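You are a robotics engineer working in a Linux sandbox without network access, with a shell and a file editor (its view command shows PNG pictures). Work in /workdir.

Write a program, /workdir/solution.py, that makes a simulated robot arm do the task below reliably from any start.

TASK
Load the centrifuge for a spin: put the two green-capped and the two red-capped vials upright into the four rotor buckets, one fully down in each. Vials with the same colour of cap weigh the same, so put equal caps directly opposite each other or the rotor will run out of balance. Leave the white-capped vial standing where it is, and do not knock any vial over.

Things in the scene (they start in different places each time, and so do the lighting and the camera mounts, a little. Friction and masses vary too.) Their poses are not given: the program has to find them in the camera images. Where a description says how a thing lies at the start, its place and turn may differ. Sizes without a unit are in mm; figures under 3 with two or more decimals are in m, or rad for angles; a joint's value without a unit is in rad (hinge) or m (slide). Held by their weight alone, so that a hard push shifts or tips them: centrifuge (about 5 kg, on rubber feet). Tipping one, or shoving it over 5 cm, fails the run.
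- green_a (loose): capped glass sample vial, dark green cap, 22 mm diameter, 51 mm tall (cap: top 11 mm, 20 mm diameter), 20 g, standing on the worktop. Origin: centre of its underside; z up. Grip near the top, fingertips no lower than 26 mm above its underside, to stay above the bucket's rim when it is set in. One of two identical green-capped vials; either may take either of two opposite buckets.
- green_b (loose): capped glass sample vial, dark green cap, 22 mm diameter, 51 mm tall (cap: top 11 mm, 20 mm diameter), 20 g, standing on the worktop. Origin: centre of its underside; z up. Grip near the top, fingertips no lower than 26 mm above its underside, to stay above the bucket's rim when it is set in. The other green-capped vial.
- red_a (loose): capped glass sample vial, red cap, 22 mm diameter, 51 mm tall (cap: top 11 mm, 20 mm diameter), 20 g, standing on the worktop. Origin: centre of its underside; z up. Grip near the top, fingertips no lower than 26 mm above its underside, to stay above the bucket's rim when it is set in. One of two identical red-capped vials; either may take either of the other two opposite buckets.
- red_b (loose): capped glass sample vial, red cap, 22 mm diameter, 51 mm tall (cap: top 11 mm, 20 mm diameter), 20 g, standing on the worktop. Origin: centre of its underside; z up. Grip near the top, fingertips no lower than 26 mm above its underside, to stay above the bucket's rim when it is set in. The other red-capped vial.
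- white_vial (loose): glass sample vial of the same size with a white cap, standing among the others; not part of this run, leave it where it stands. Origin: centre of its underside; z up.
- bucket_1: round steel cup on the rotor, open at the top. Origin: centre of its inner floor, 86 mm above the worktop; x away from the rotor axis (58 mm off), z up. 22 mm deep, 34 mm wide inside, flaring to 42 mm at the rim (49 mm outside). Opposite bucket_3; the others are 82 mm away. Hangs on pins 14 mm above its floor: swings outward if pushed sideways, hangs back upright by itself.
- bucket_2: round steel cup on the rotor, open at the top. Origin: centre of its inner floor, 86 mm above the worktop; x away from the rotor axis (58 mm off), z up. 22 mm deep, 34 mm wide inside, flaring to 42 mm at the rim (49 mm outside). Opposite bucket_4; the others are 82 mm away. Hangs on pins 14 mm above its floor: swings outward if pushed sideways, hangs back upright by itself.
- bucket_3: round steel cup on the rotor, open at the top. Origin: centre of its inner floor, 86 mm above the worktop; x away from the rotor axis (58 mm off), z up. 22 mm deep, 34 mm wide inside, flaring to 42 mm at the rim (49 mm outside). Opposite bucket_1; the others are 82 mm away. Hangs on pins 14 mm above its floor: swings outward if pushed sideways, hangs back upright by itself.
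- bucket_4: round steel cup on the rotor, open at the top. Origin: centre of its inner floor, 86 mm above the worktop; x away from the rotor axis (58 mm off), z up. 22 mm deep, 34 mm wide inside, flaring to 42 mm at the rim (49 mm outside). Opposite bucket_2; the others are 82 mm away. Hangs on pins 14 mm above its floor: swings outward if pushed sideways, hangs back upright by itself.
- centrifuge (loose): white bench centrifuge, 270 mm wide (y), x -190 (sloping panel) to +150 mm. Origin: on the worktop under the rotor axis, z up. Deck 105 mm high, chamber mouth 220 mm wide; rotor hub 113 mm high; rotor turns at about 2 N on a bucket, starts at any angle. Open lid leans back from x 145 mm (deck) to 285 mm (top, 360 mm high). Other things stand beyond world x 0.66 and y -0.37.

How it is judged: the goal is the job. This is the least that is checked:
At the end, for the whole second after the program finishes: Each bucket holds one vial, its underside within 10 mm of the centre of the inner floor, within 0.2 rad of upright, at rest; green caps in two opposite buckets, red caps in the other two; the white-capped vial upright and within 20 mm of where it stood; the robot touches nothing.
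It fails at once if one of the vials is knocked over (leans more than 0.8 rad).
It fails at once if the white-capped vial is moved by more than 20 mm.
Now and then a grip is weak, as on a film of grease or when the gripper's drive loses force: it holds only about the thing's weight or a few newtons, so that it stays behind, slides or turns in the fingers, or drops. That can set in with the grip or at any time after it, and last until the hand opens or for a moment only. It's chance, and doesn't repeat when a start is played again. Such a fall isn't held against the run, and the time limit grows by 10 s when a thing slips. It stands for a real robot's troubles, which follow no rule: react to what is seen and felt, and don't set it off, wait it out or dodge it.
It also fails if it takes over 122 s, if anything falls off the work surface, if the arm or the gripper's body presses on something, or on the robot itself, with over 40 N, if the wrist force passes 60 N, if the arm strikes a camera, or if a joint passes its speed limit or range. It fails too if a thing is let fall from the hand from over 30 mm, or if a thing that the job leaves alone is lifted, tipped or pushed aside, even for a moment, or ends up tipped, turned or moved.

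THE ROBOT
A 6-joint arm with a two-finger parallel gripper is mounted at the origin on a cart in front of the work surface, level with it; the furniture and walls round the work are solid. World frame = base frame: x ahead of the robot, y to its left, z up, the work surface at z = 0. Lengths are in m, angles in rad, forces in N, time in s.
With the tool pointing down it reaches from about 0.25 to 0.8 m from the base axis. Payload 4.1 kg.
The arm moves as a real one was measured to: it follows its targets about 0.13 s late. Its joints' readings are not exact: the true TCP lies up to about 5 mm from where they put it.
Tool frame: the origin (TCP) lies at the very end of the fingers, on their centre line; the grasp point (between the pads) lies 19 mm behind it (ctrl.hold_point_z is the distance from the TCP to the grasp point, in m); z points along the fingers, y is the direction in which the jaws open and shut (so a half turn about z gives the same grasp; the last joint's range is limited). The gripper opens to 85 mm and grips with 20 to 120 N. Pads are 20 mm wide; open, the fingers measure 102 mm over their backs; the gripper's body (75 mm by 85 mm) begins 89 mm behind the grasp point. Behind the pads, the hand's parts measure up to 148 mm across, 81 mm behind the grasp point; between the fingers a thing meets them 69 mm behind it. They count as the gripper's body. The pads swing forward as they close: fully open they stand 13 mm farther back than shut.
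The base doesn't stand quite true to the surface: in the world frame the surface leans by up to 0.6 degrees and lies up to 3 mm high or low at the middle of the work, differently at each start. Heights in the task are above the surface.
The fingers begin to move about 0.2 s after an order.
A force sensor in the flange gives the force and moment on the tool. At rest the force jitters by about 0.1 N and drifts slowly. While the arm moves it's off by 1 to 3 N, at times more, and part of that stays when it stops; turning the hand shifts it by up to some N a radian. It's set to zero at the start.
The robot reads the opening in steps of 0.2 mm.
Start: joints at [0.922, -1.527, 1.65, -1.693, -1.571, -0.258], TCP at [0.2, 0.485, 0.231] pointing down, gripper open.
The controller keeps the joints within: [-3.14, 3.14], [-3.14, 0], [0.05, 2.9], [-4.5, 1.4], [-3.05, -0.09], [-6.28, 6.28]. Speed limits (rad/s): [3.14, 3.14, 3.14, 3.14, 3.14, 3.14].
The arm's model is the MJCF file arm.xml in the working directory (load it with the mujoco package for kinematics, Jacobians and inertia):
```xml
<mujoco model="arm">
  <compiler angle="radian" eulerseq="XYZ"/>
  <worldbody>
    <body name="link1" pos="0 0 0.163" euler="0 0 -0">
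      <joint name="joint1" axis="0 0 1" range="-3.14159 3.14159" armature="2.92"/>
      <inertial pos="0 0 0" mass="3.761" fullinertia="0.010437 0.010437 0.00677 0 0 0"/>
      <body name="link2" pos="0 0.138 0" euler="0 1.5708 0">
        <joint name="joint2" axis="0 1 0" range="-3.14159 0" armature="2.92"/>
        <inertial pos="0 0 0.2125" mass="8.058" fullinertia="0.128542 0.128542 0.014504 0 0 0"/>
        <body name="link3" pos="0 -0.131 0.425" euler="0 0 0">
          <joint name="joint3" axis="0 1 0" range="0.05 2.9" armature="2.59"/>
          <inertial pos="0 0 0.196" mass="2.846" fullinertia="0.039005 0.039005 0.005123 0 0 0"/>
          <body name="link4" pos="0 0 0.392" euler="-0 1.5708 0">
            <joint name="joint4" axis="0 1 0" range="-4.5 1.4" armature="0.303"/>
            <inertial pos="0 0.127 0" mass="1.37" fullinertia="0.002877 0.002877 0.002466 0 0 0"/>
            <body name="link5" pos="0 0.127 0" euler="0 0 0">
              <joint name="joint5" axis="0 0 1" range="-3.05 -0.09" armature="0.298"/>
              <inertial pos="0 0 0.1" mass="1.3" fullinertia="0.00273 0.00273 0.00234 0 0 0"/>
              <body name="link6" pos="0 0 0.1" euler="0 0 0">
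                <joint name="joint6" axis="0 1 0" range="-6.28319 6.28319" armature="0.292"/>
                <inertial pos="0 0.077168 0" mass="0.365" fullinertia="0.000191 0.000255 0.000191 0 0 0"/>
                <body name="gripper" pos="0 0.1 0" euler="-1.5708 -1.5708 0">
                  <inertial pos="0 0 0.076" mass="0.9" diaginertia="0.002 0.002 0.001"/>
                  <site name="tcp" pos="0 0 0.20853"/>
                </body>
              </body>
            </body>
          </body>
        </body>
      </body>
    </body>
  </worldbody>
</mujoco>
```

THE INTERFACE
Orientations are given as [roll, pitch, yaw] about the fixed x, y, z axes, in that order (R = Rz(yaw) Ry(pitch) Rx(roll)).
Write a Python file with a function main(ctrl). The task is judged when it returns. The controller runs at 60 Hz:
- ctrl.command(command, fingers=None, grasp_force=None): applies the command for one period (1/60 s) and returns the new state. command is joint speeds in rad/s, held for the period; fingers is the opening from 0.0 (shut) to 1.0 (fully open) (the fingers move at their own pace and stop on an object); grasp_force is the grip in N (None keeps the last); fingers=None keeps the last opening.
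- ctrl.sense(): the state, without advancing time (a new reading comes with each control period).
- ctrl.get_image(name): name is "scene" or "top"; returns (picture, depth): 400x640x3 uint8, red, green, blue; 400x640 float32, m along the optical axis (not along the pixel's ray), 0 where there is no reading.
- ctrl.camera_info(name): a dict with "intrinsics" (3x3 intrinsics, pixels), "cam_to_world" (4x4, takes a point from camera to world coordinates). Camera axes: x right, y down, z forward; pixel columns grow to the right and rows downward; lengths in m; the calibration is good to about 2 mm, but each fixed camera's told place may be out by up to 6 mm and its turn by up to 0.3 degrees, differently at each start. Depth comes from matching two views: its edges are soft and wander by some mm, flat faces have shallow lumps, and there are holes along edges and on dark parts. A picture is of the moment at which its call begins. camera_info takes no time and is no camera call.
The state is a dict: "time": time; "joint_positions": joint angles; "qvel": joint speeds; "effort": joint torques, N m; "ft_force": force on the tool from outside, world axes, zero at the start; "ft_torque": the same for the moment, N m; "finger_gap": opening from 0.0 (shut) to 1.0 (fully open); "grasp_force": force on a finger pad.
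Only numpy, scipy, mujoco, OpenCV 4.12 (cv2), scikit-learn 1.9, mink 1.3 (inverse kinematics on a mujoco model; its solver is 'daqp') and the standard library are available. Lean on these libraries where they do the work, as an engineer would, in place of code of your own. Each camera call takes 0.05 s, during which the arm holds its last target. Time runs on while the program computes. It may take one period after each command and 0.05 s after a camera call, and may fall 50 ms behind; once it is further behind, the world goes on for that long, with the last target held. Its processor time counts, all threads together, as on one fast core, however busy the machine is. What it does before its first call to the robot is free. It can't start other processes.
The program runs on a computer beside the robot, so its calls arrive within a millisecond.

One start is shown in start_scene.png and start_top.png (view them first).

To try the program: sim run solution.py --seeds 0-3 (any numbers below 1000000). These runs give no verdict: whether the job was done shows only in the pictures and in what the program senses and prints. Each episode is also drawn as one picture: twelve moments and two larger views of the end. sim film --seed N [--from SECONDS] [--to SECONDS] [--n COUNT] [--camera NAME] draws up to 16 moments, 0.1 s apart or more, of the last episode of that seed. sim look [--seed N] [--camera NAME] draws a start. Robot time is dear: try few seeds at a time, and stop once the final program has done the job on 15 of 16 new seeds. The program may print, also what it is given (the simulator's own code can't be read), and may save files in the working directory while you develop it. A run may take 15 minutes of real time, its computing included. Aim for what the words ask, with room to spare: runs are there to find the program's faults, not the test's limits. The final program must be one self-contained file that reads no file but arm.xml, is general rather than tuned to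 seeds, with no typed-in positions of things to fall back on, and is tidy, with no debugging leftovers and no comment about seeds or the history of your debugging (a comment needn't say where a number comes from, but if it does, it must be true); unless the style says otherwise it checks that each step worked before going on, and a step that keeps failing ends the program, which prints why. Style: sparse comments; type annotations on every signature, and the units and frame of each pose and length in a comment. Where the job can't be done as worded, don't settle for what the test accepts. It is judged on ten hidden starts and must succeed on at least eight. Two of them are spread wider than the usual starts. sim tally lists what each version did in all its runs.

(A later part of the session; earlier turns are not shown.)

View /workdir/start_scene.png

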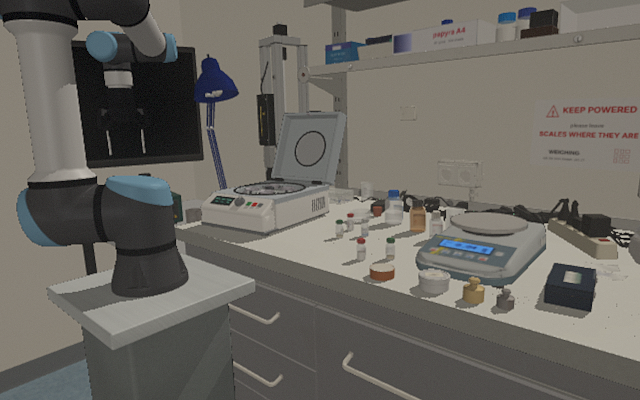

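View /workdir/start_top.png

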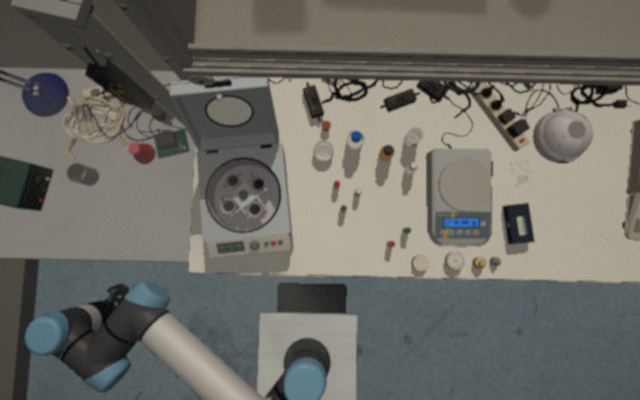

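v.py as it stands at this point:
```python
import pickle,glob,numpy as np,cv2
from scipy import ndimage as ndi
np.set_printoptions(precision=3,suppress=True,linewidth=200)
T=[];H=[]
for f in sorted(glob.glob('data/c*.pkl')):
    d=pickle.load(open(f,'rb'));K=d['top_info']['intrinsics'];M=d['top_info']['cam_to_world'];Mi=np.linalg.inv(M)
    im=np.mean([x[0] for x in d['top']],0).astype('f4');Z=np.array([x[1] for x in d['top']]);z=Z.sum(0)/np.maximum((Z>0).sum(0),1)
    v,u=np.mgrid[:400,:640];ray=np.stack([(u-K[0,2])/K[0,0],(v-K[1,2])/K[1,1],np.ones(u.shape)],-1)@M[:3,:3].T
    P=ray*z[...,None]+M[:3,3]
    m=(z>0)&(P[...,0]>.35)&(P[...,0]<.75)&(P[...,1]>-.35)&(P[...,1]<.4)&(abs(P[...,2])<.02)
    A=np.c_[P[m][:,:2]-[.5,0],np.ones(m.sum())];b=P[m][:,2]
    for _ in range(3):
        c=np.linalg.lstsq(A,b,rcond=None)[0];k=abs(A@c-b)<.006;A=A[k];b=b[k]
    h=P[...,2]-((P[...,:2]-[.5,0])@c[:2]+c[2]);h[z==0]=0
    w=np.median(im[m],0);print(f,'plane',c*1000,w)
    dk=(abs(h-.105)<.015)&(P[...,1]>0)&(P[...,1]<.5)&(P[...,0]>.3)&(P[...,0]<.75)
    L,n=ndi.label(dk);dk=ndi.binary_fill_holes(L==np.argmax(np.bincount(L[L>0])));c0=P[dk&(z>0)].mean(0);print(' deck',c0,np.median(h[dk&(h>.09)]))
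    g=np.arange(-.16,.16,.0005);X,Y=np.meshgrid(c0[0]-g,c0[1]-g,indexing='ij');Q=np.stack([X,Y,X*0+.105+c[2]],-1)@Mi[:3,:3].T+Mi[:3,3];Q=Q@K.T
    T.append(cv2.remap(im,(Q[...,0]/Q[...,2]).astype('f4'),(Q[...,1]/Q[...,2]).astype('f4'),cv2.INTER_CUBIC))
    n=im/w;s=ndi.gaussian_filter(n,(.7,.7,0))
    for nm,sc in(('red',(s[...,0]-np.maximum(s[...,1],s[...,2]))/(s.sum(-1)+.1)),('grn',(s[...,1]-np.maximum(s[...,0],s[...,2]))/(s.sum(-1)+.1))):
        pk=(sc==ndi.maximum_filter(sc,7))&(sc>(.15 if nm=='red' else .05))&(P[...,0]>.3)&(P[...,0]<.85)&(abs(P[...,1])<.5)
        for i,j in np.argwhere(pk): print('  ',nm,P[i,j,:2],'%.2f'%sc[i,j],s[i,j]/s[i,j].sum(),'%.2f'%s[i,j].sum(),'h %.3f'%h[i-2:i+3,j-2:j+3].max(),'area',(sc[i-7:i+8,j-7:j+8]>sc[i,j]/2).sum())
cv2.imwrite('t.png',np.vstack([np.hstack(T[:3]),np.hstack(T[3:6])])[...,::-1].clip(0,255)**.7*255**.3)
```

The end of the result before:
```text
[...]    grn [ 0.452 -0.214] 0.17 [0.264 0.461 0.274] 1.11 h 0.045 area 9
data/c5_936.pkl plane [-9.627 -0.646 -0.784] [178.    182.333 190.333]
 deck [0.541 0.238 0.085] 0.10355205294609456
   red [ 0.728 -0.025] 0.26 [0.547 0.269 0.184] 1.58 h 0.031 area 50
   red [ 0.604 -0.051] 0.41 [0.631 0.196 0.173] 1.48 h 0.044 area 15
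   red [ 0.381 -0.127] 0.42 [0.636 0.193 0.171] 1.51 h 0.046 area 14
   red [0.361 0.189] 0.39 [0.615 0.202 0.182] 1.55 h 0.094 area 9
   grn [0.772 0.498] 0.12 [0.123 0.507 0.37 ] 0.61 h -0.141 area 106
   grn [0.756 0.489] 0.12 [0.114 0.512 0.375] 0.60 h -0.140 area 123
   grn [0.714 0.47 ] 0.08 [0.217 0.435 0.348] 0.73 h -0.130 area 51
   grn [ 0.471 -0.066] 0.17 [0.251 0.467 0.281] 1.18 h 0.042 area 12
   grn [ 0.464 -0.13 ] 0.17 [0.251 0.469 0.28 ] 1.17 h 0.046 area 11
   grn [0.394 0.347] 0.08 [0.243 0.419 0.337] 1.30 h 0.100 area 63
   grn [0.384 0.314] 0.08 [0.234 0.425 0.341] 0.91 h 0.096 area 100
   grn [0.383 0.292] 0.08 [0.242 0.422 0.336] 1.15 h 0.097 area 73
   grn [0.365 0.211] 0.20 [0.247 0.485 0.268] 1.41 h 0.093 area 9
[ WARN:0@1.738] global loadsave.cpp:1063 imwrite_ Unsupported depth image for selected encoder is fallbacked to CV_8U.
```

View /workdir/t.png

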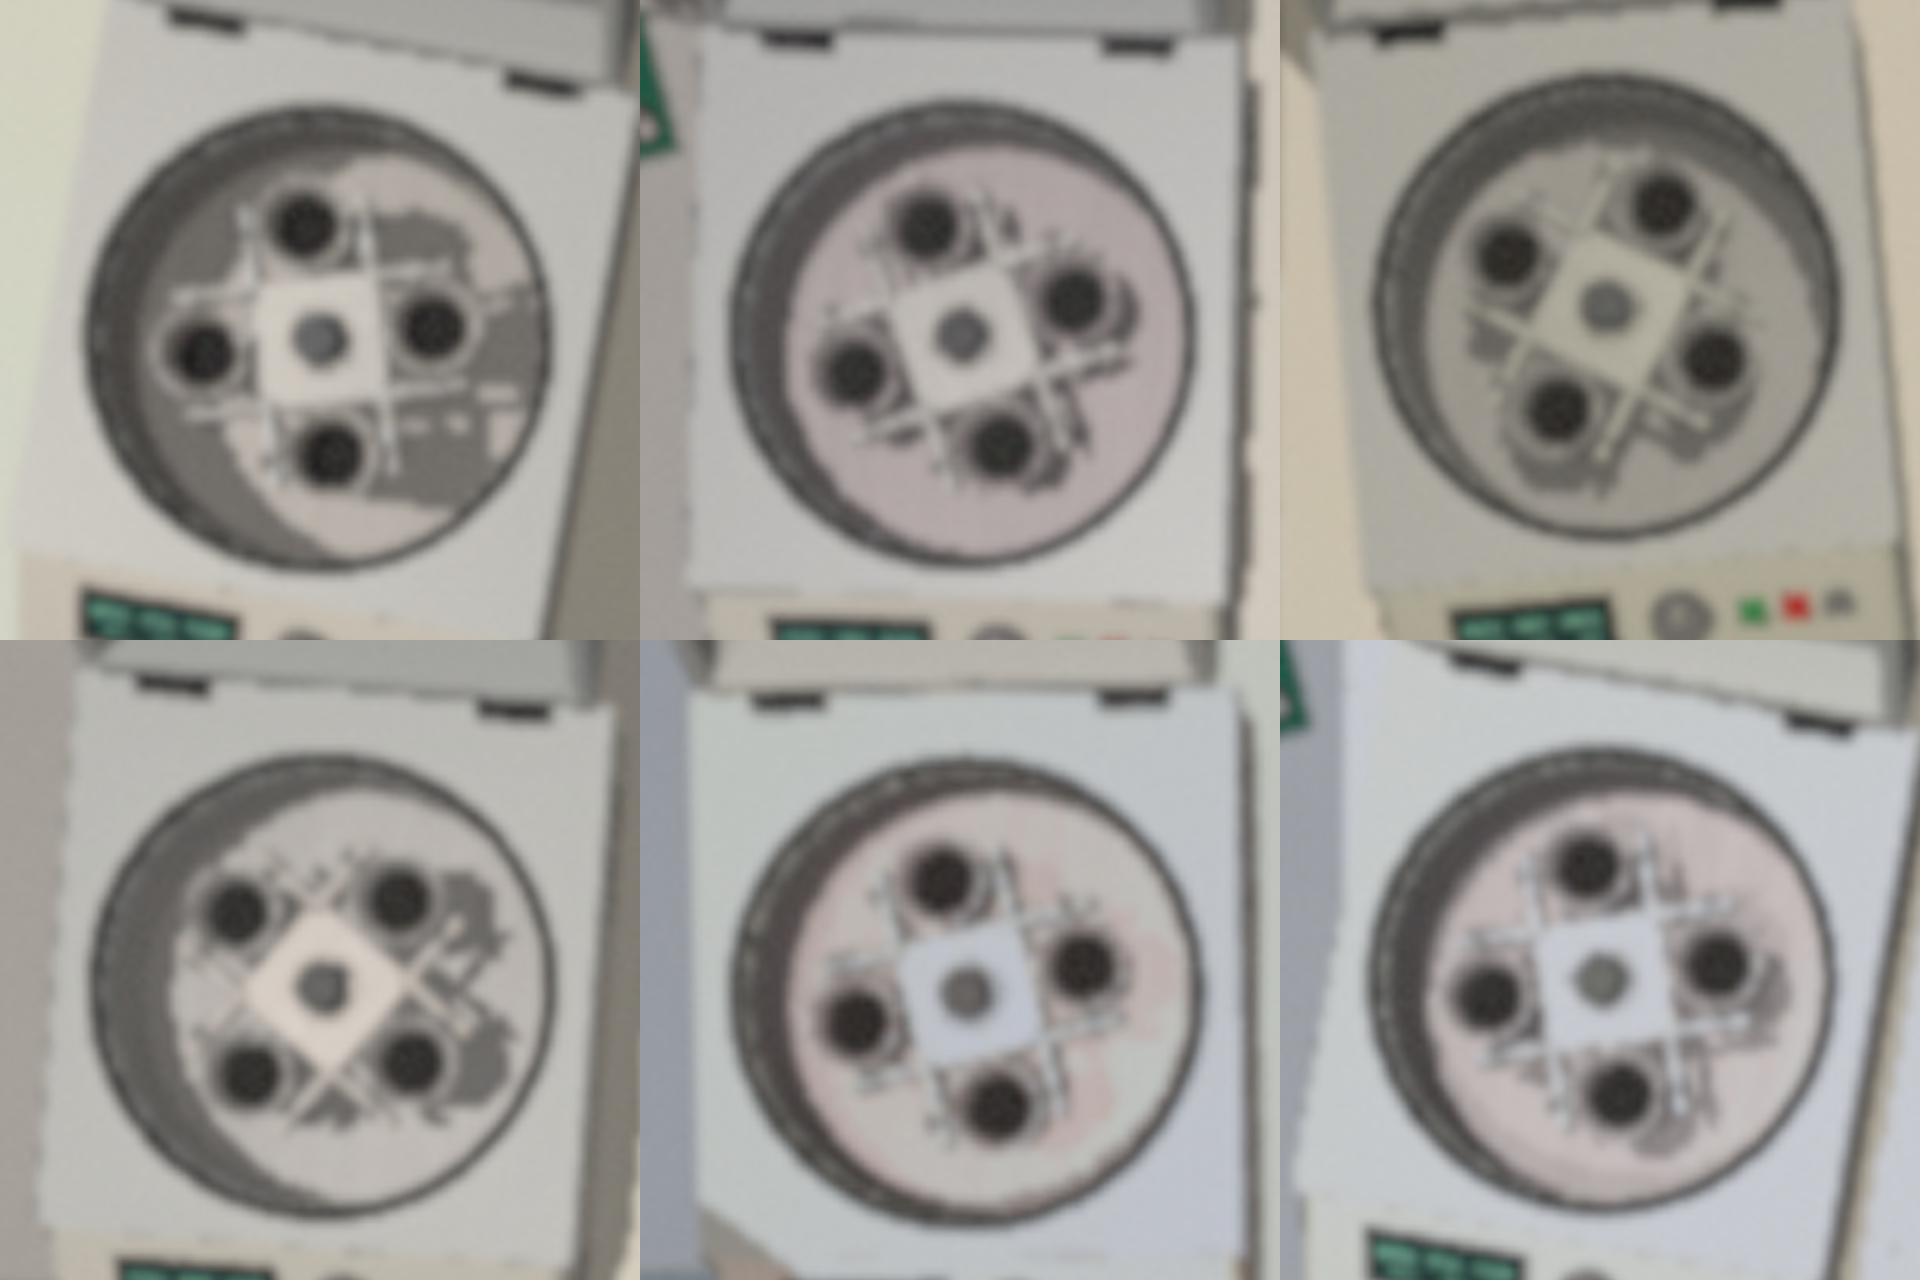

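```bash
cd /workdir; rm data/e1.pkl.bak 2>/dev/null; cat > solution.py <<'E'
"""Load two green- and two red-capped vials into a centrifuge, equal caps opposite each other.

Lengths are in m, angles in rad, forces in N. "World" is the base frame as the joint readings give
it; the top camera is calibrated to that frame. A "height" is measured from the worktop.
"""
from __future__ import annotations

from dataclasses import dataclass
from typing import Any, Callable, Iterator

import cv2
import mink
import mujoco
import numpy as np
from scipy import ndimage
from scipy.interpolate import CubicSpline
from scipy.optimize import least_squares
from scipy.spatial.transform import Rotation

Array = np.ndarray
Pose = tuple[Array, Rotation]  # TCP position (m) and tool orientation, world

DT = 1 / 60  # s
UP = np.array([0.0, 0.0, 1.0])
COLOURS = ("green", "red")

# Vial, m; levels are measured along it from its underside.
VIAL_WIDTH = 0.022
CAP_WIDTH = 0.020
CAP_LEVEL = 0.046
GRIP_LEVEL = 0.030  # of the fingertips

# Centrifuge, m; radii from the rotor axis, heights above the worktop.
BUCKET_RADIUS = 0.058
BUCKET_FLOOR = 0.086
DECK_HEIGHT = 0.105
GASKET_RADIUS = 0.117  # outer edge of the dark ring round the chamber

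# Hand and arm.
STROKE = 0.085  # m
PICK_OPENING = 0.046  # m
RELEASE_OPENING = 0.040  # m
GRIP_FORCE = 20.0  # N
TRAVEL_HEIGHT = 0.205  # m, TCP above the worktop
LOOKOUT = np.array([0.26, 0.12, TRAVEL_HEIGHT])  # m, world: the arm hides none of the worktop
JOINT_LOW = np.array([-3.14, -3.14, 0.05, -4.5, -3.05, -6.28])
JOINT_HIGH = np.array([3.14, 0.0, 2.9, 1.4, -0.09, 6.28])
JOINT_SPEED = 2.0  # rad/s

# Obstacle map, m, world.
MAP_LOW = np.array([0.15, -0.65])
MAP_HIGH = np.array([1.00, 0.65])
MAP_CELL = 0.003
MAP_LAYER = 0.01
MAP_LAYERS = 40

MAX_SETBACKS = 6


class Failure(Exception):
    """The job cannot go on."""


class Setback(Exception):
    """A step went wrong; look again and retry."""


def heading(angle: float) -> Array:
    """Horizontal unit vector at an angle (rad) about world z."""
    return np.array([np.cos(angle), np.sin(angle), 0.0])


def bearing(vector: Array) -> float:
    """Angle (rad) of a world vector about z."""
    return float(np.arctan2(vector[1], vector[0]))


def apart(a: Array, b: Array) -> float:
    """Horizontal distance (m) between two world points."""
    return float(np.linalg.norm(a[:2] - b[:2]))


def wrap(angle: Any, period: float) -> Any:
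    return (angle + period / 2) % period - period / 2


def tool(yaw: float, tilt: float = 0.0) -> Rotation:
    """Tool orientation, world: jaws level and across `yaw`, fingers raised by `tilt` towards it."""
    return Rotation.from_euler("xyz", [np.pi, -tilt, yaw])


def ease(u: Array) -> Array:
    u = np.clip(u, 0.0, 1.0)
    return u**3 * (10 - 15 * u + 6 * u**2)


class Arm:
    """Cartesian motion, guarded descent and the gripper."""

    def __init__(self, ctrl: Any) -> None:
        self.config = mink.Configuration(mujoco.MjModel.from_xml_path("arm.xml"))
        self.task = mink.FrameTask("tcp", "site", position_cost=1.0, orientation_cost=0.3)
        self.ctrl = ctrl
        self.state = ctrl.sense()
        self.target = np.array(self.state["joint_positions"])  # rad
        self.opening = STROKE  # m, as ordered

    def forward(self, joints: Array) -> Pose:
        self.config.update(joints)
        frame = self.config.get_transform_frame_to_world("tcp", "site")
        return frame.translation().copy(), Rotation.from_matrix(frame.rotation().as_matrix())

    def inverse(self, pose: Pose, joints: Array, iterations: int = 2) -> Array:
        self.config.update(joints)
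        turn = mink.SO3.from_matrix(pose[1].as_matrix())
        self.task.set_target(mink.SE3.from_rotation_and_translation(turn, pose[0]))
        for _ in range(iterations):
            change = mink.solve_ik(self.config, [self.task], 1.0, "daqp", 1e-6, limits=[])
            self.config.integrate_inplace(change / max(1.0, 2 * np.abs(change).max()), 1.0)
        return self.config.q.copy()

    def reaches(self, pose: Pose, joints: Array) -> bool:
        inside = np.all((joints > JOINT_LOW + 0.1) & (joints < JOINT_HIGH - 0.1))
        return bool(inside and np.linalg.norm(self.forward(joints)[0] - pose[0]) < 0.001)

    def wrist_points(self, pose: Pose) -> Array | None:
        """Centres of the wrist's housings (m, world) at a pose, or None if it is out of reach."""
        joints = self.inverse(pose, self.target, 10)
        if not self.reaches(pose, joints) or not 0.5 < joints[2] < 2.6:
            return None
        return np.array([self.config.data.body(name).xpos for name in ("link4", "link5", "link6")])

    @property
    def pose(self) -> Pose:
        return self.forward(self.state["joint_positions"])

    @property
    def gap(self) -> float:
        """Measured opening, m."""
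        return self.state["finger_gap"] * STROKE

    def step(self, joints: Array) -> None:
        speeds = np.clip((joints - self.target) / DT, -1.2 * JOINT_SPEED, 1.2 * JOINT_SPEED)
        self.state = self.ctrl.command(speeds, self.opening / STROKE, GRIP_FORCE)
        self.target = self.target + speeds * DT

    def wait(self, seconds: float) -> Array:
        """Hold still; returns the wrist force (N, world) at the end."""
        forces = []
        for _ in range(round(seconds / DT)):
            self.step(self.target)
            forces.append(self.state["ft_force"])
        return np.mean(forces[-5:], axis=0)

    def move(self, *poses: Pose, speed: float = 0.3, stop: Callable[[], bool] | None = None) -> bool:
        """Follow straight legs with rounded corners at a mean speed (m/s); False if stopped."""
        start = self.forward(self.target)
        legs, begin, end = [], 0.0, 0.0
        for before, after in zip((start, *poses), poses):
            shift, turn = after[0] - before[0], (after[1] * before[1].inv()).as_rotvec()
            length = np.linalg.norm(shift)
            span = max(0.25, length / speed, 2.0 * np.sqrt(length), np.linalg.norm(turn) / 1.2)
            if legs:
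                begin = end - 0.35 * min(span, legs[-1][1])
            end = begin + span
            legs.append((begin, span, shift, turn))
        times = np.linspace(0.0, end, int(end * 15) + 4)
        places, turns = start[0], start[1]
        for begin, span, shift, turn in legs:
            share = ease((times - begin) / span)[:, None]
            places, turns = places + share * shift, Rotation.from_rotvec(share * turn) * turns
        knots = [self.target]
        for i in range(1, len(times)):
            knots.append(self.inverse((places[i], turns[i]), knots[-1]))
            if not self.reaches((places[i], turns[i]), knots[-1]):
                raise Setback("the path is out of the arm's reach")
        path = CubicSpline(times, knots, bc_type="clamped")
        stretch = max(1.0, np.abs(path(times, 1)).max() / JOINT_SPEED)
        samples = path(np.linspace(0.0, end, int(end * stretch / DT) + 2)[1:])
        for joints in samples:
            before = self.target
            self.step(joints)
            if stop is not None and stop():
                self.brake(self.target - before)
                return False
        return True

    def brake(self, stride: Array) -> None:
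        for share in np.linspace(1.0, 0.0, 8)[1:]:
            self.step(self.target + share * stride)

    def descend(self, lowest: float, speed: float, limit: float) -> float | None:
        """Go straight down to world z `lowest` (m); returns the z at which a force of `limit` met it."""
        rest = self.wait(0.25)
        place, turn = self.forward(self.target)
        while self.pose[0][2] > lowest + 0.0003:
            place[2] = max(place[2] - speed * DT, lowest)
            self.step(self.inverse((place, turn), self.target, 1))
            force = self.state["ft_force"] - rest
            if force[2] > limit or np.linalg.norm(force[:2]) > 2 * limit:
                # The arm lags its target, so the target jumps back to take the load off at once.
                contact = float(self.pose[0][2])
                for lift, seconds in ((0.0025, 0.05), (0.0003, 0.1)):
                    place[2] = contact + lift
                    self.step(self.inverse((place, turn), self.target, 1))
                    self.wait(seconds)
                return contact
        return None

    def set_fingers(self, opening: float) -> None:
        """Order an opening (m) and wait until the fingers stand still."""
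        self.opening = opening
        self.wait(0.3)
        for _ in range(15):
            before = self.gap
            self.wait(0.1)
            if abs(self.gap - before) < 0.0003:
                return


class Camera:
    """The top camera, with the worktop as the reference for heights."""

    def __init__(self, ctrl: Any) -> None:
        info = ctrl.camera_info("top")
        self.ctrl = ctrl
        self.intrinsics = np.array(info["intrinsics"])
        self.place = np.array(info["cam_to_world"])[:3, 3]  # m, world
        self.axes = np.array(info["cam_to_world"])[:3, :3]
        picture, depth = self.capture(6)
        self.pixels = np.moveaxis(np.indices(depth.shape)[::-1], 0, -1)  # column, row
        rays = self.rays(self.pixels)
        points = self.place + rays * depth[..., None]
        near = (np.linalg.norm(points[..., :2] - self.place[:2], axis=-1) < 0.45) & (points[..., 0] > 0.35)
        flat = near & (np.abs(points[..., 2]) < 0.03)
        terms = np.dstack([points[..., :2], np.ones_like(depth)])
        for tolerance in (0.012, 0.008, 0.006):
            plane = np.linalg.lstsq(terms[flat], points[flat, 2], rcond=None)[0]
            flat = near & (np.abs(terms @ plane - points[..., 2]) < tolerance)
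        self.normal = np.array([-plane[0], -plane[1], 1.0])  # of the worktop, world
        self.level = -float(plane[:2] @ points[flat, :2].mean(axis=0))  # m, its world z at the base
        self.sink = rays @ self.normal  # height gained per m of depth, for each pixel
        self.altitude = self.place @ self.normal - plane[2]  # m, as the depth readings have it
        self.white = np.median(picture[flat], axis=0)

    def capture(self, frames: int) -> tuple[Array, Array]:
        """Mean picture and mean depth (m), its holes filled from the nearest reading."""
        pictures, depths = zip(*(self.ctrl.get_image("top") for _ in range(frames)))
        count = np.count_nonzero(depths, axis=0)
        depth = np.sum(depths, axis=0) / np.maximum(count, 1)
        nearest = ndimage.distance_transform_edt(count == 0, return_distances=False, return_indices=True)
        return np.mean(pictures, axis=0, dtype=np.float32), depth[tuple(nearest)].astype(np.float32)

    def look(self, frames: int = 5) -> View:
        picture, depth = self.capture(frames)
        heights = self.altitude + self.sink * cv2.medianBlur(depth, 3)
        return View(self, (picture / self.white).astype(np.float32), heights.astype(np.float32))

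    def rays(self, pixels: Array) -> Array:
        slopes = (pixels - self.intrinsics[:2, 2]) / np.diag(self.intrinsics)[:2]
        return slopes @ self.axes[:, :2].T + self.axes[:, 2]

    def locate(self, pixels: Array, height: Any) -> Array:
        """World points (m) seen at pixels (column, row), given their height (m)."""
        rays = self.rays(pixels)
        depth = (self.level + height - self.place @ self.normal) / (rays @ self.normal)
        return self.place + rays * np.asarray(depth)[..., None]

    def above(self, points: Array, height: float) -> Array:
        """World points (m) moved vertically to a height (m)."""
        return points + (self.level + height - points @ self.normal)[..., None] * UP

    def project(self, points: Array) -> Array:
        """Pixels (column, row) of world points (m)."""
        image = (points - self.place) @ self.axes @ self.intrinsics.T
        return image[..., :2] / image[..., 2:]

    def sample(self, image: Array, points: Array) -> Array:
        """Values of a one-channel image at a 2-D array of world points (m)."""
        pixels = self.project(points).astype(np.float32)
        return cv2.remap(image, pixels, None, cv2.INTER_CUBIC, borderMode=cv2.BORDER_REPLICATE)

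    def correct(self, sightings: list[tuple[Array, Array, float]]) -> float:
        """Shift and turn the camera to fit sightings of the hand; returns the worst misfit (m).

        A sighting is a world point (m), a direction, and how far (m) along it the point was seen.
        """
        points, sides, offsets = (np.array(column) for column in zip(*sightings))
        rays = points + sides * offsets[:, None] - self.place

        def misfit(change: Array) -> Array:
            seen = self.place + change[:3] + Rotation.from_rotvec(change[3] * UP).apply(rays)
            return np.sum((seen - points) * sides, axis=1)

        spread = np.array([0.01, 0.01, 0.004, 0.003])  # m, m, m, rad
        change = least_squares(lambda c: np.r_[misfit(c) / 0.0006, c / spread], np.zeros(4)).x
        self.place = self.place + change[:3]
        self.axes = Rotation.from_rotvec(change[3] * UP).as_matrix() @ self.axes
        return float(np.abs(misfit(change)).max())


@dataclass
class Cap:
    colour: str
    pixel: Array  # column, row
    height: float  # m, of its top as the depth readings have it


@dataclass
class Rotor:
    centre: Array  # m, world, at deck height
    angle: float  # rad about world z, of the first bucket

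    def bucket(self, index: int) -> Array:
        """A bucket's axis at deck height (m, world)."""
        return self.centre + BUCKET_RADIUS * heading(self.angle + index * np.pi / 2)


@dataclass
class View:
    """One look from the top camera."""

    camera: Camera
    picture: Array  # scaled so that the lit worktop is (1, 1, 1)
    heights: Array  # m

    @property
    def grey(self) -> Array:
        return cv2.cvtColor(self.picture, cv2.COLOR_RGB2GRAY)

    def caps(self) -> list[Cap]:
        """Green and red spots of a cap's size and hue, on or above the worktop."""
        smooth = cv2.GaussianBlur(self.picture, (0, 0), 0.7)
        red, green, blue = cv2.split(smooth)
        total = red + green + blue + 0.1
        rows, columns = np.indices((13, 13)) - 6
        found = []
        for colour, chroma, least in (("green", green - (red + blue) / 2, 0.075),
                                      ("red", red - (green + blue) / 2, 0.22)):
            purity = chroma / total
            peaks = (purity == cv2.dilate(purity, np.ones((7, 7)))) & (purity > least)
            for row, column in np.argwhere(peaks[6:-6, 6:-6]) + 6:
                window = np.s_[row - 6:row + 7, column - 6:column + 7]
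                height = float(self.heights[row - 2:row + 3, column - 2:column + 3].max())
                r, g, b = smooth[row, column] / total[row, column]
                right_hue = g - b < 0.05 if colour == "red" else min(g - r, g - b) > 0.05
                peak = chroma[row - 1:row + 2, column - 1:column + 2].max()
                patches = ndimage.label(chroma[window] > 0.5 * peak)[0]
                spot = patches == patches[6, 6]
                if not (right_hue and 0.008 < height < 0.19 and 8 <= spot.sum() <= 60):
                    continue
                weight = np.maximum(chroma[window] - 0.25 * peak, 0) * ndimage.binary_dilation(spot)
                offset = np.array([np.sum(weight * columns), np.sum(weight * rows)]) / weight.sum()
                found.append(Cap(colour, offset + [column, row], height))
        return found

    def chamber(self, guess: Array) -> Array:
        """Centre (m, world, at deck height) of the gasket's outer edge, from a guess within 10 mm."""
        spokes = np.array([heading(angle) for angle in np.linspace(0, 2 * np.pi, 120, endpoint=False)])
        centre = guess
        for reach in (0.014, 0.006):
            radii = GASKET_RADIUS + np.arange(-reach, reach, 0.00025)
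            rings = self.camera.above(centre + spokes[:, None] * radii[:, None], DECK_HEIGHT)
            rise = ndimage.gaussian_filter1d(self.camera.sample(self.grey, rings), 4, axis=1, order=1)
            edge = (centre + spokes * radii[rise.argmax(axis=1), None])[:, :2]
            fit = least_squares(lambda c: np.linalg.norm(edge - c[:2], axis=1) - c[2],
                                np.r_[centre[:2], GASKET_RADIUS], loss="cauchy", f_scale=0.0007)
            centre = self.camera.above(np.r_[fit.x[:2], 0.0], DECK_HEIGHT)
        if np.median(np.abs(fit.fun)) > 0.0015 or abs(fit.x[2] - GASKET_RADIUS) > 0.004:
            raise Setback("the centrifuge's chamber is not to be seen")
        return centre

    def find_chamber(self) -> Array:
        """Rough centre (m, world) of the chamber: a dark ring with a bright deck round it."""
        cells = np.moveaxis(np.mgrid[MAP_LOW[0]:MAP_HIGH[0]:MAP_CELL, MAP_LOW[1]:MAP_HIGH[1]:MAP_CELL, 0:1], 0, -1)
        plane = self.camera.above(cells[:, :, 0], DECK_HEIGHT)
        radius = np.hypot(*np.mgrid[-45:46, -45:46]) * MAP_CELL - GASKET_RADIUS
        dark, deck = np.abs(radius + 0.003) < 0.003, np.abs(radius - 0.006) < 0.003
        shade = np.log(np.maximum(self.camera.sample(self.grey, plane), 0.05))
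        level = np.abs(self.camera.sample(self.heights, plane) - DECK_HEIGHT) < 0.03
        contrast = cv2.filter2D(shade, -1, deck / deck.sum() - dark / dark.sum())
        score = contrast * cv2.filter2D(level.astype(np.float32), -1, deck / deck.sum())
        return plane[np.unravel_index(score.argmax(), score.shape)]

    def bucket_shades(self, centre: Array, angles: Array) -> Array:
        """Mean brightness of a bucket-sized disc at each angle (rad) round the rotor axis."""
        cells = np.mgrid[-0.018:0.0181:0.002, -0.018:0.0181:0.002, 0:1].reshape(3, -1).T
        disc = cells[np.linalg.norm(cells, axis=1) < 0.0165]
        axes = centre + BUCKET_RADIUS * np.array([heading(angle) for angle in angles])
        return self.camera.sample(self.grey, axes[:, None] + disc).mean(axis=1)

    def rotor(self, before: Rotor | None, caps: list[Cap]) -> Rotor:
        """The rotor, its angle taken from the dark mouths of the empty buckets."""
        centre = self.chamber(before.centre if before else self.find_chamber())
        angles = (before.angle if before else 0.0) + np.radians(np.arange(-45, 45, 0.25))
        shades = np.array([self.bucket_shades(centre, angles + i * np.pi / 2) for i in range(4)])
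        rough = Rotor(centre, angles[shades.sum(axis=0).argmin()])
        taken = [self.camera.locate(cap.pixel, BUCKET_FLOOR + CAP_LEVEL) for cap in caps]
        empty = [i for i in range(4) if all(apart(point, rough.bucket(i)) > 0.03 for point in taken)]
        if not empty:
            return rough
        return Rotor(centre, angles[shades[empty].sum(axis=0).argmin()])

    def lying_direction(self, cap: Array, support: float) -> float:
        """Direction (rad) from underside to cap of a vial lying with its cap at `cap` (m, world)."""
        angles = np.radians(np.arange(0, 360, 3))
        strip = np.mgrid[-0.042:-0.008:0.002, -0.008:0.0081:0.002, 0:1].reshape(3, -1).T
        points = np.array([cap + Rotation.from_rotvec(angle * UP).apply(strip) for angle in angles])
        raised = self.camera.sample(self.heights, points) - support
        fit = np.where(raised < 1.5 * VIAL_WIDTH, raised, 0.0).mean(axis=1)
        return float(angles[ndimage.gaussian_filter1d(fit, 3, mode="wrap").argmax()])

    def hand_offset(self, backdrop: View, centre: Array, side: Array, along: Array) -> float:
        """How far (m) along `side` from `centre` (m, world) the black hand's line of symmetry is seen."""
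        grey, black, pitch = self.grey, 0.06, 0.0005
        around = np.maximum(cv2.dilate(grey, np.ones((5, 5))), 0.4)
        core = cv2.dilate((grey < 0.2).astype(np.float32), np.ones((3, 3)))
        cover = np.clip(((around - grey) / (around - black) - 0.3) / 0.4, 0, 1) * core
        clear = cv2.erode((backdrop.grey > 0.3).astype(np.float32), np.ones((3, 3)))
        lengths, widths = np.arange(-0.03, 0.03, 0.001), np.arange(-220, 221) * pitch
        grid = centre + lengths[:, None, None] * along + widths[:, None] * side
        cover, clear = self.camera.sample(cover, grid), self.camera.sample(clear, grid).clip(0, 1)
        shifts, costs = np.arange(-45, 46), []
        for shift in shifts:
            part = np.s_[:, 50 + shift:391 + shift]
            weight = clear[part] * clear[part][:, ::-1]
            unlike = np.abs(cover[part] - cover[part][:, ::-1])
            costs.append(np.sum(weight * unlike) / (np.sum(weight * cover[part]) + 1.0))
        if min(costs) > 0.25 or np.ptp(costs) < 0.1:
            raise Setback("the hand is not to be seen")
        fine = np.linspace(shifts[0], shifts[-1], 901)
        return float(fine[CubicSpline(shifts, costs)(fine).argmin()] * pitch)


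class Obstacles:
    """Horizontal distance to the nearest thing, layer by layer above the worktop."""

    def __init__(self, view: View, ignored: list[Array]) -> None:
        """`ignored`: world points (m) on the axis of the vial that is to be handled."""
        self.camera = view.camera
        points = self.camera.locate(self.camera.pixels, view.heights)
        own_arm = (points[..., 0] < LOOKOUT[0] + 0.09) & (view.heights > 0.16)
        keep = np.all((points[..., :2] > MAP_LOW) & (points[..., :2] < MAP_HIGH), axis=-1) & ~own_arm
        points, heights = points[keep], view.heights[keep]
        for point in ignored:
            own = np.linalg.norm(points[:, :2] - point[:2], axis=1) < 0.022
            heights[own & (points[:, 2] < point[2] + 0.02)] = 0.0
        tops = np.zeros(np.ceil((MAP_HIGH - MAP_LOW) / MAP_CELL).astype(int), np.float32)
        np.maximum.at(tops, tuple(((points[:, :2] - MAP_LOW) / MAP_CELL).astype(int).T), heights)
        # Small things read too low in the depth image, so each layer also counts what ends just below it.
        floors = np.maximum(np.arange(MAP_LAYERS) * MAP_LAYER - 0.005, 0.012)
        self.distances = MAP_CELL * np.array(
            [cv2.distanceTransform((tops < floor).astype(np.uint8), cv2.DIST_L2, 5) for floor in floors])

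    def room(self, points: Array) -> Array:
        """Free distance (m) round world points (m)."""
        layers = (points @ self.camera.normal - self.camera.level) / MAP_LAYER
        index = np.c_[layers, (points[:, :2] - MAP_LOW) / MAP_CELL].astype(int)
        return self.distances[tuple(np.clip(index, 0, np.array(self.distances.shape) - 1).T)]

    def hand_room(self, pose: Pose, opening: float) -> float:
        """Least free distance (m) round the hand at a pose, with an opening (m)."""
        half = opening / 2
        # Distance behind the TCP, half thickness and half width (m, tool frame).
        sections = [(0.0, 0.010, half + 0.009), (0.02, 0.010, half + 0.009), (0.04, 0.011, half + 0.014),
                    (0.062, 0.018, half + 0.024), (0.08, 0.018, 0.06), (0.098, 0.020, 0.072),
                    (0.105, 0.038, 0.043), (0.13, 0.020, 0.07), (0.15, 0.038, 0.043), (0.2, 0.04, 0.04)]
        outline = [(x * thick, y * wide, -back) for back, thick, wide in sections
                   for x in (-1, 0, 1) for y in (-1, -0.6, 0.6, 1)]
        return float(self.room(pose[0] + pose[1].apply(outline)).min())


class Loader:
    """Looks, does the next thing that the picture calls for, and looks again."""

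    def __init__(self, ctrl: Any) -> None:
        self.arm = Arm(ctrl)
        self.camera = Camera(ctrl)
        self.view = self.camera.look()
        self.caps: list[Cap] = []
        self.decoys: list[Cap] = []
        self.rotor = self.view.rotor(None, [])

    # Looking

    def point(self, cap: Cap, height: float) -> Array:
        return self.camera.locate(cap.pixel, height)

    def identify_vials(self) -> None:
        """Tell the four standing vials from other coloured spots, which are ignored from then on."""
        spots = self.view.caps()
        for colour in COLOURS:
            standing = [cap for cap in spots if cap.colour == colour and 0.033 < cap.height < 0.065]
            standing.sort(key=lambda cap: abs(cap.height - CAP_LEVEL))
            if len(standing) < 2:
                raise Failure(f"found {len(standing)} {colour}-capped vials instead of two")
            self.caps += standing[:2]
        self.decoys = [spot for spot in spots if not any(spot is cap for cap in self.caps)]

    def survey(self) -> None:
        place, turn = self.arm.pose
        self.arm.move((self.camera.above(place, TRAVEL_HEIGHT), turn), (LOOKOUT, tool(0.0)), speed=0.35)
        self.arm.opening = PICK_OPENING
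        self.arm.wait(0.2)
        self.view = self.camera.look()
        self.caps = [cap for cap in self.view.caps() if not any(
            decoy.colour == cap.colour and np.linalg.norm(decoy.pixel - cap.pixel) < 4 for decoy in self.decoys)]
        self.rotor = self.view.rotor(self.rotor, self.caps)

    def bucket_of(self, cap: Cap) -> tuple[int | None, float]:
        """The bucket a vial is in, if any, and how far (m) its cap is from that bucket's axis."""
        point = self.point(cap, BUCKET_FLOOR + CAP_LEVEL)
        offset, index = min((apart(point, self.rotor.bucket(i)), i) for i in range(4))
        return (index if offset < 0.03 and cap.height > DECK_HEIGHT else None), offset

    def free_spots(self, obstacles: Obstacles, near: Array) -> list[Array]:
        """Points (m, world) of bare worktop, the roomiest and nearest first."""
        grid = self.camera.above(np.mgrid[0.38:0.62:0.01, -0.35:0.35:0.01, 0:1].reshape(3, -1).T, 0.0)
        plain = cv2.morphologyEx(self.view.grey, cv2.MORPH_GRADIENT, np.ones((3, 3))) < 0.09
        plain &= np.abs(self.view.heights) < 0.012
        margin = cv2.distanceTransform(plain.astype(np.uint8), cv2.DIST_L2, 5) * MAP_CELL
        room = np.minimum.reduce([obstacles.room(grid), obstacles.room(grid + 0.1 * UP) - 0.04,
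                                  self.camera.sample(margin, grid[None])[0] + 0.01])
        score = np.minimum(room, 0.07) - 0.05 * np.linalg.norm(grid[:, :2] - near[:2], axis=1)
        spots = [grid[i] for i in np.argsort(-score) if room[i] > 0.03]
        if not spots:
            raise Failure("there is no bare patch of worktop")
        return spots

    def roomiest(self, obstacles: Obstacles, poses: list[Pose]) -> int | None:
        """Index of the reachable pose with most room; of those with plenty, the first."""
        rooms = np.minimum([obstacles.hand_room(pose, PICK_OPENING) for pose in poses], 0.024)
        for i in np.argsort(-rooms, kind="stable"):
            if rooms[i] < 0.004:
                break
            wrist = self.arm.wrist_points(poses[i])
            if wrist is not None and obstacles.room(wrist - 0.06 * UP).min() > 0.06:
                return int(i)
        return None

    # Calibration

    def sight_hand(self, site: Array, yaw: float) -> tuple[Array, Array, float]:
        """Show the hand's flat side to the camera with its linkage at `site` (m, world)."""
        ray = (site - self.camera.place) / np.linalg.norm(site - self.camera.place)
        side = np.cross(ray, heading(yaw))
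        side /= np.linalg.norm(side)
        along = np.cross(side, ray)
        fingers = np.cos(0.8) * ray + np.sin(0.8) * along
        turn = Rotation.from_matrix(np.column_stack([np.cross(side, fingers), side, fingers]))
        self.arm.move((site + 0.1 * fingers, turn), speed=0.35)
        self.arm.wait(0.35)
        place, turn = self.arm.pose
        centre = place - 0.1 * turn.apply(UP)
        return centre, side, self.camera.look(2).hand_offset(self.view, centre, side, along)

    def calibrate(self) -> None:
        """Match the camera to the arm over the centrifuge and over the vials, then feel for the worktop."""
        vials = np.mean([self.point(cap, CAP_LEVEL) for cap in self.caps], axis=0)
        sites = [self.camera.above(point, 0.24) for point in (self.rotor.centre - 0.04 * heading(0.0), vials)]
        plan = [(sites[0], 0.8), (sites[0], -0.6), (sites[1], -0.8), (sites[1], 0.6)]
        if self.camera.correct([self.sight_hand(site, yaw) for site, yaw in plan]) > 0.003:
            raise Failure("the sightings of the hand do not agree with each other")

        obstacles = Obstacles(self.view, [])
        spot = self.free_spots(obstacles, (vials + self.rotor.centre) / 2)[0]
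        turn = max((tool(yaw) for yaw in (0.0, 0.8, -0.8, 1.5)),
                   key=lambda turn: min(obstacles.hand_room((spot, turn), 0.0), 0.04))
        self.arm.opening = 0.0
        self.arm.move((spot + 0.16 * UP, turn))
        self.arm.move((spot + 0.013 * UP, turn), speed=0.15)
        self.arm.wait(0.1)
        contact = self.arm.descend(spot[2] - 0.014, 0.006, 3.0)
        if contact is None:
            raise Failure("the worktop was not felt where it was seen")
        self.camera.level += contact - spot[2]

    # Handling

    def overhead(self, pose: Pose) -> Pose:
        return self.camera.above(pose[0], TRAVEL_HEIGHT), pose[1]

    def route(self, start: Pose, goal: Pose) -> list[Pose]:
        """Poses at travel height from over `start` to over `goal`, passing in front of the open lid."""
        poses = [self.overhead(start), self.overhead(goal)]
        side = self.rotor.centre[1] - 0.22  # m, world y: the hand is clear of the centrifuge
        a, b = poses[0][0], poses[1][0]
        if (a[1] - side) * (b[1] - side) < 0:
            share = (side - a[1]) / (b[1] - a[1])
            via = a + share * (b - a)
            if via[0] > self.rotor.centre[0] + 0.07:
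                via[0] = self.rotor.centre[0] + 0.05
                poses.insert(1, (via, Rotation.from_rotvec(share * (goal[1] * start[1].inv()).as_rotvec()) * start[1]))
        return poses

    def dropped(self) -> bool:
        return self.arm.gap < CAP_WIDTH - 0.004

    def slid(self) -> bool:
        """Whether the pads have left the vial's body for its narrower cap."""
        return self.arm.gap < self.grip_gap - 0.0012

    def grasp(self, pose: Pose, opening: float = PICK_OPENING) -> None:
        place, turn = pose
        self.arm.opening = opening
        self.arm.move(*self.route(self.arm.pose, pose)[1:], speed=0.35)
        self.arm.move((place + 0.028 * UP, turn), speed=0.2)
        if self.arm.descend(place[2], 0.03, 5.0) is not None:
            raise Setback("the fingers met something on the way down")
        self.arm.set_fingers(0.0)
        self.grip_gap = self.arm.gap
        if not CAP_WIDTH - 0.002 < self.arm.gap < VIAL_WIDTH + 0.004:
            self.arm.set_fingers(opening)
            raise Setback(f"the fingers closed to {self.grip_gap * 1000:.1f} mm, not on a vial")
        if self.arm.state["grasp_force"] < GRIP_FORCE / 2:
            self.arm.set_fingers(opening)
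            raise Setback("the grip is weak")

    def carry(self, goal: Pose) -> None:
        """Lift the vial and take it over `goal`; if it slides on the way up it is put back."""
        start = self.arm.pose

        def trouble() -> bool:
            return self.dropped() or (self.slid() and apart(self.arm.pose[0], start[0]) < 0.003)

        if self.arm.move(*self.route(start, goal), speed=0.25, stop=trouble):
            return
        if not self.dropped():
            self.set_down(start)
            self.release()
        raise Setback("the vial slipped in the fingers")

    def set_down(self, pose: Pose) -> float:
        """Lower the vial until it is felt to stand; returns how far (m) above `pose` that was."""
        place, turn = pose
        slack = 0.024 if self.slid() else 0.012  # m that it may hang lower than it was gripped
        if self.arm.pose[0][2] > place[2] + slack + 0.025:
            self.arm.move((place + (slack + 0.025) * UP, turn), speed=0.15, stop=self.dropped)
        if self.dropped():
            raise Setback("the vial slipped out of the fingers")
        self.arm.descend(place[2] + slack, 0.025, 4.0)
        self.arm.descend(place[2] - 0.004, 0.008, 2.5)
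        return float(self.arm.pose[0][2] - place[2])

    def release(self) -> None:
        self.arm.set_fingers(RELEASE_OPENING)
        place, turn = self.arm.pose
        self.arm.move((place - 0.035 * turn.apply(UP), turn), speed=0.1)

    def upright_grip(self, underside: Array, obstacles: Obstacles, preferred: float) -> Pose:
        """A grip from above on a vial standing at `underside` (m, world), near a preferred yaw (rad)."""
        yaws = sorted(np.radians(np.arange(-90, 90, 7.5)), key=lambda yaw: abs(wrap(yaw - preferred, np.pi)))
        poses = [(underside + GRIP_LEVEL * UP, tool(yaw)) for yaw in yaws]
        choice = self.roomiest(obstacles, poses)
        if choice is None:
            raise Setback("there is no room for the fingers round a vial")
        return poses[choice]

    def seat_pose(self, bucket: int, yaw: float) -> Pose:
        """The jaws lie along the way the bucket swings, since they centre the vial best that way."""
        across = self.rotor.angle + (bucket + 1) * np.pi / 2
        place = self.camera.above(self.rotor.bucket(bucket), BUCKET_FLOOR + GRIP_LEVEL)
        return place, tool(yaw + wrap(across - yaw, np.pi))

    def insert(self, bucket: int) -> None:
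        """Take the gripped vial into a bucket; if it does not go down, stand it on the worktop again."""
        seat = self.seat_pose(bucket, bearing(self.arm.pose[1].apply(heading(0.0))))
        self.carry(seat)
        short = self.set_down(seat)
        if short < (0.023 if self.slid() else 0.011):
            self.release()
            return
        obstacles = Obstacles(self.view, [])
        aside = self.upright_grip(self.free_spots(obstacles, seat[0])[0], obstacles, 0.0)
        self.arm.move(*self.route(seat, aside), speed=0.25, stop=self.dropped)
        self.set_down(aside)
        self.release()
        raise Setback(f"the vial stopped {short * 1000:.0f} mm above the bucket's floor")

    def load(self, cap: Cap, support: float, bucket: int) -> None:
        """Move a vial that stands at the height `support` (m) into a bucket."""
        top = self.point(cap, support + CAP_LEVEL)
        preferred = self.rotor.angle + (bucket + 1) * np.pi / 2
        self.grasp(self.upright_grip(top - CAP_LEVEL * UP, Obstacles(self.view, [top]), preferred))
        self.insert(bucket)

    def reseat(self, cap: Cap, bucket: int) -> None:
        """Straighten a vial that leans in its bucket by closing the jaws along its lean."""
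        axis = self.camera.above(self.rotor.bucket(bucket), BUCKET_FLOOR + GRIP_LEVEL)
        lean = (self.point(cap, BUCKET_FLOOR + CAP_LEVEL) - axis) * [1, 1, 0]
        self.grasp((axis + 0.5 * lean, tool(wrap(bearing(lean) + np.pi / 2, np.pi))), 0.06)
        self.insert(bucket)

    def landings(self, obstacles: Obstacles, near: Array) -> Iterator[Array]:
        """A few well separated free spots (m, world)."""
        given: list[Array] = []
        for spot in self.free_spots(obstacles, near):
            if len(given) < 4 and all(apart(spot, other) > 0.04 for other in given):
                given.append(spot)
                yield spot

    def stand_up(self, cap: Cap, support: float) -> None:
        """Grip a lying vial with the hand slanted, and stand it on the worktop.

        With no room for that, the vial is first moved into the open, still lying.
        """
        top = self.point(cap, support + VIAL_WIDTH / 2)
        direction = self.view.lying_direction(top, support)
        axis = heading(direction)
        obstacles = Obstacles(self.view, [top - share * axis for share in (0.0, 0.02, 0.038)])
        level = 0.024  # m from the vial's underside to the TCP, along it
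        middle = self.camera.above(top - (CAP_LEVEL - level) * axis, support)
        yaw = wrap(direction, np.pi)
        sign = -np.sign(axis @ heading(yaw))  # of the tilt that puts the hand on the cap's side
        tilts = (0.8, 0.65, 0.5)
        grips = [(middle + (0.003 + 0.01 * np.sin(tilt)) * UP, tool(yaw, sign * tilt)) for tilt in tilts]
        choice = self.roomiest(obstacles, grips)
        if choice is not None:
            grip, lean = grips[choice], sign * (tilts[choice] - np.pi / 2)
            yaws = sorted(np.radians(np.arange(-180, 180, 20)), key=lambda other: abs(other - yaw))
            goals = [(spot + level * UP, tool(other, lean)) for spot in self.landings(obstacles, middle)
                     for other in yaws if abs(other - yaw) < 2.0]
        else:
            grip = (middle + 0.004 * UP, tool(yaw))
            if self.roomiest(obstacles, [grip]) is None:
                raise Failure(f"a {cap.colour}-capped vial has fallen where the fingers cannot get at it")
            goals = [(spot + 0.004 * UP, tool(other)) for spot in self.landings(obstacles, middle)
                     for other in (1.2, -1.2, 0.6, -0.6)]
        choice = self.roomiest(obstacles, goals)
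        if choice is None:
            raise Failure("there is no room to set down a fallen vial")
        self.grasp(grip)
        self.carry(goals[choice])
        self.set_down(goals[choice])
        self.release()

    # Deciding

    def advance(self) -> bool:
        """Do the next step that the last look calls for; False if the rotor is loaded."""
        contents: dict[int, str] = {}
        loose, leaning = [], []
        for cap in self.caps:
            bucket, offset = self.bucket_of(cap)
            if bucket is None:
                loose.append(cap)
                continue
            contents[bucket] = cap.colour
            if offset > 0.008:
                leaning.append((cap, bucket))
        if leaning:
            self.reseat(*leaning[0])
            return True
        if len(contents) == 4:
            if not contents[0] == contents[2] != contents[1] == contents[3]:
                raise Failure("the rotor is full but out of balance")
            return False
        if not loose:
            raise Setback("a vial is not to be seen")

        cap = min(loose, key=lambda cap: apart(self.point(cap, cap.height), self.rotor.centre))
        on_centrifuge = cap.height > 0.1
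        support = DECK_HEIGHT if on_centrifuge else 0.0
        if not on_centrifuge and apart(self.point(cap, cap.height), self.rotor.centre) < GASKET_RADIUS:
            raise Failure(f"a {cap.colour}-capped vial has fallen into the chamber, out of the fingers' reach")
        if cap.height - support < 0.033:
            self.stand_up(cap, support)
            return True
        allowed = [i for i in range(4) if i not in contents and all(
            (colour == cap.colour) == ((i - other) % 2 == 0) for other, colour in contents.items())]
        if not allowed:
            raise Failure(f"no bucket is left in which a {cap.colour}-capped vial would balance the rotor")
        self.load(cap, support, max(allowed, key=lambda i: self.rotor.bucket(i)[1]))
        return True

    def run(self) -> None:
        self.identify_vials()
        self.calibrate()
        setbacks = 0
        for _ in range(8 + MAX_SETBACKS):
            try:
                self.survey()
                if not self.advance():
                    return
            except Setback as setback:
                print(f"{self.arm.state['time']:.1f} s: {setback}")
                setbacks += 1
                if setbacks == MAX_SETBACKS:
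                    raise Failure(f"too many setbacks, the last: {setback}") from setback
        raise Failure("the vials do not stay seated")


def main(ctrl: Any) -> None:
    try:
        Loader(ctrl).run()
    except (Failure, Setback) as reason:
        print(f"Stopped: {reason}")
    else:
        print("Done: four vials seated, equal caps opposite each other.")
E
cat > off.py <<'E'
import pickle,glob,numpy as np,time,solution as S
np.set_printoptions(precision=4,suppress=True,linewidth=200)
class C:
    def __init__(s,d): s.d=d;s.i=0
    def sense(s): return s.d['s']
    def camera_info(s,n): return s.d[n+'_info']
    def get_image(s,n): s.i+=1;return s.d[n][s.i%6]
for f in sorted(glob.glob('data/c*.pkl')):
    t=time.time();L=S.Loader(C(pickle.load(open(f,'rb'))));L.identify_vials();print(f,L.rotor,time.time()-t,len(L.decoys))
    for c in L.caps:
        t=time.time();top=L.point(c,.046);o=S.Obstacles(L.view,[top]);p=L.upright_grip(top-.046*S.UP,o,0)
        print('  ',c.colour,top,round(c.height,3),p[1].as_euler('xyz')[2].round(2),round(o.hand_room(p,.046),3),round(time.time()-t,3))
    print('  free',L.free_spots(S.Obstacles(L.view,[]),np.array([.5,0,0]))[0])
    # disc centres against ring
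    R=L.rotor
    best=min((L.view.bucket_shades(R.centre+[dx,dy,0],R.angle+np.arange(4)*np.pi/2).sum(),dx,dy) for dx in np.arange(-3,3,.25)/1e3 for dy in np.arange(-3,3,.25)/1e3);print('  disc-ring',best)
E
python off.py
```

```text
data/c0_901.pkl Rotor(centre=array([0.5199, 0.2   , 0.1078]), angle=np.float64(0.11344640137963143)) 0.31295204162597656 2
   green [ 0.4917 -0.191   0.0453] 0.041 0.0 0.031 0.112
Traceback (most recent call last):
  File "/workdir/off.py", line 11, in <module>
    t=time.time();top=L.point(c,.046);o=S.Obstacles(L.view,[top]);p=L.upright_grip(top-.046*S.UP,o,0)
                                                                    ~~~~~~~~~~~~~~^^^^^^^^^^^^^^^^^^^
  File "/workdir/solution.py", line 656, in upright_grip
    raise Setback("there is no room for the fingers round a vial")
solution.Setback: there is no room for the fingers round a vial
```

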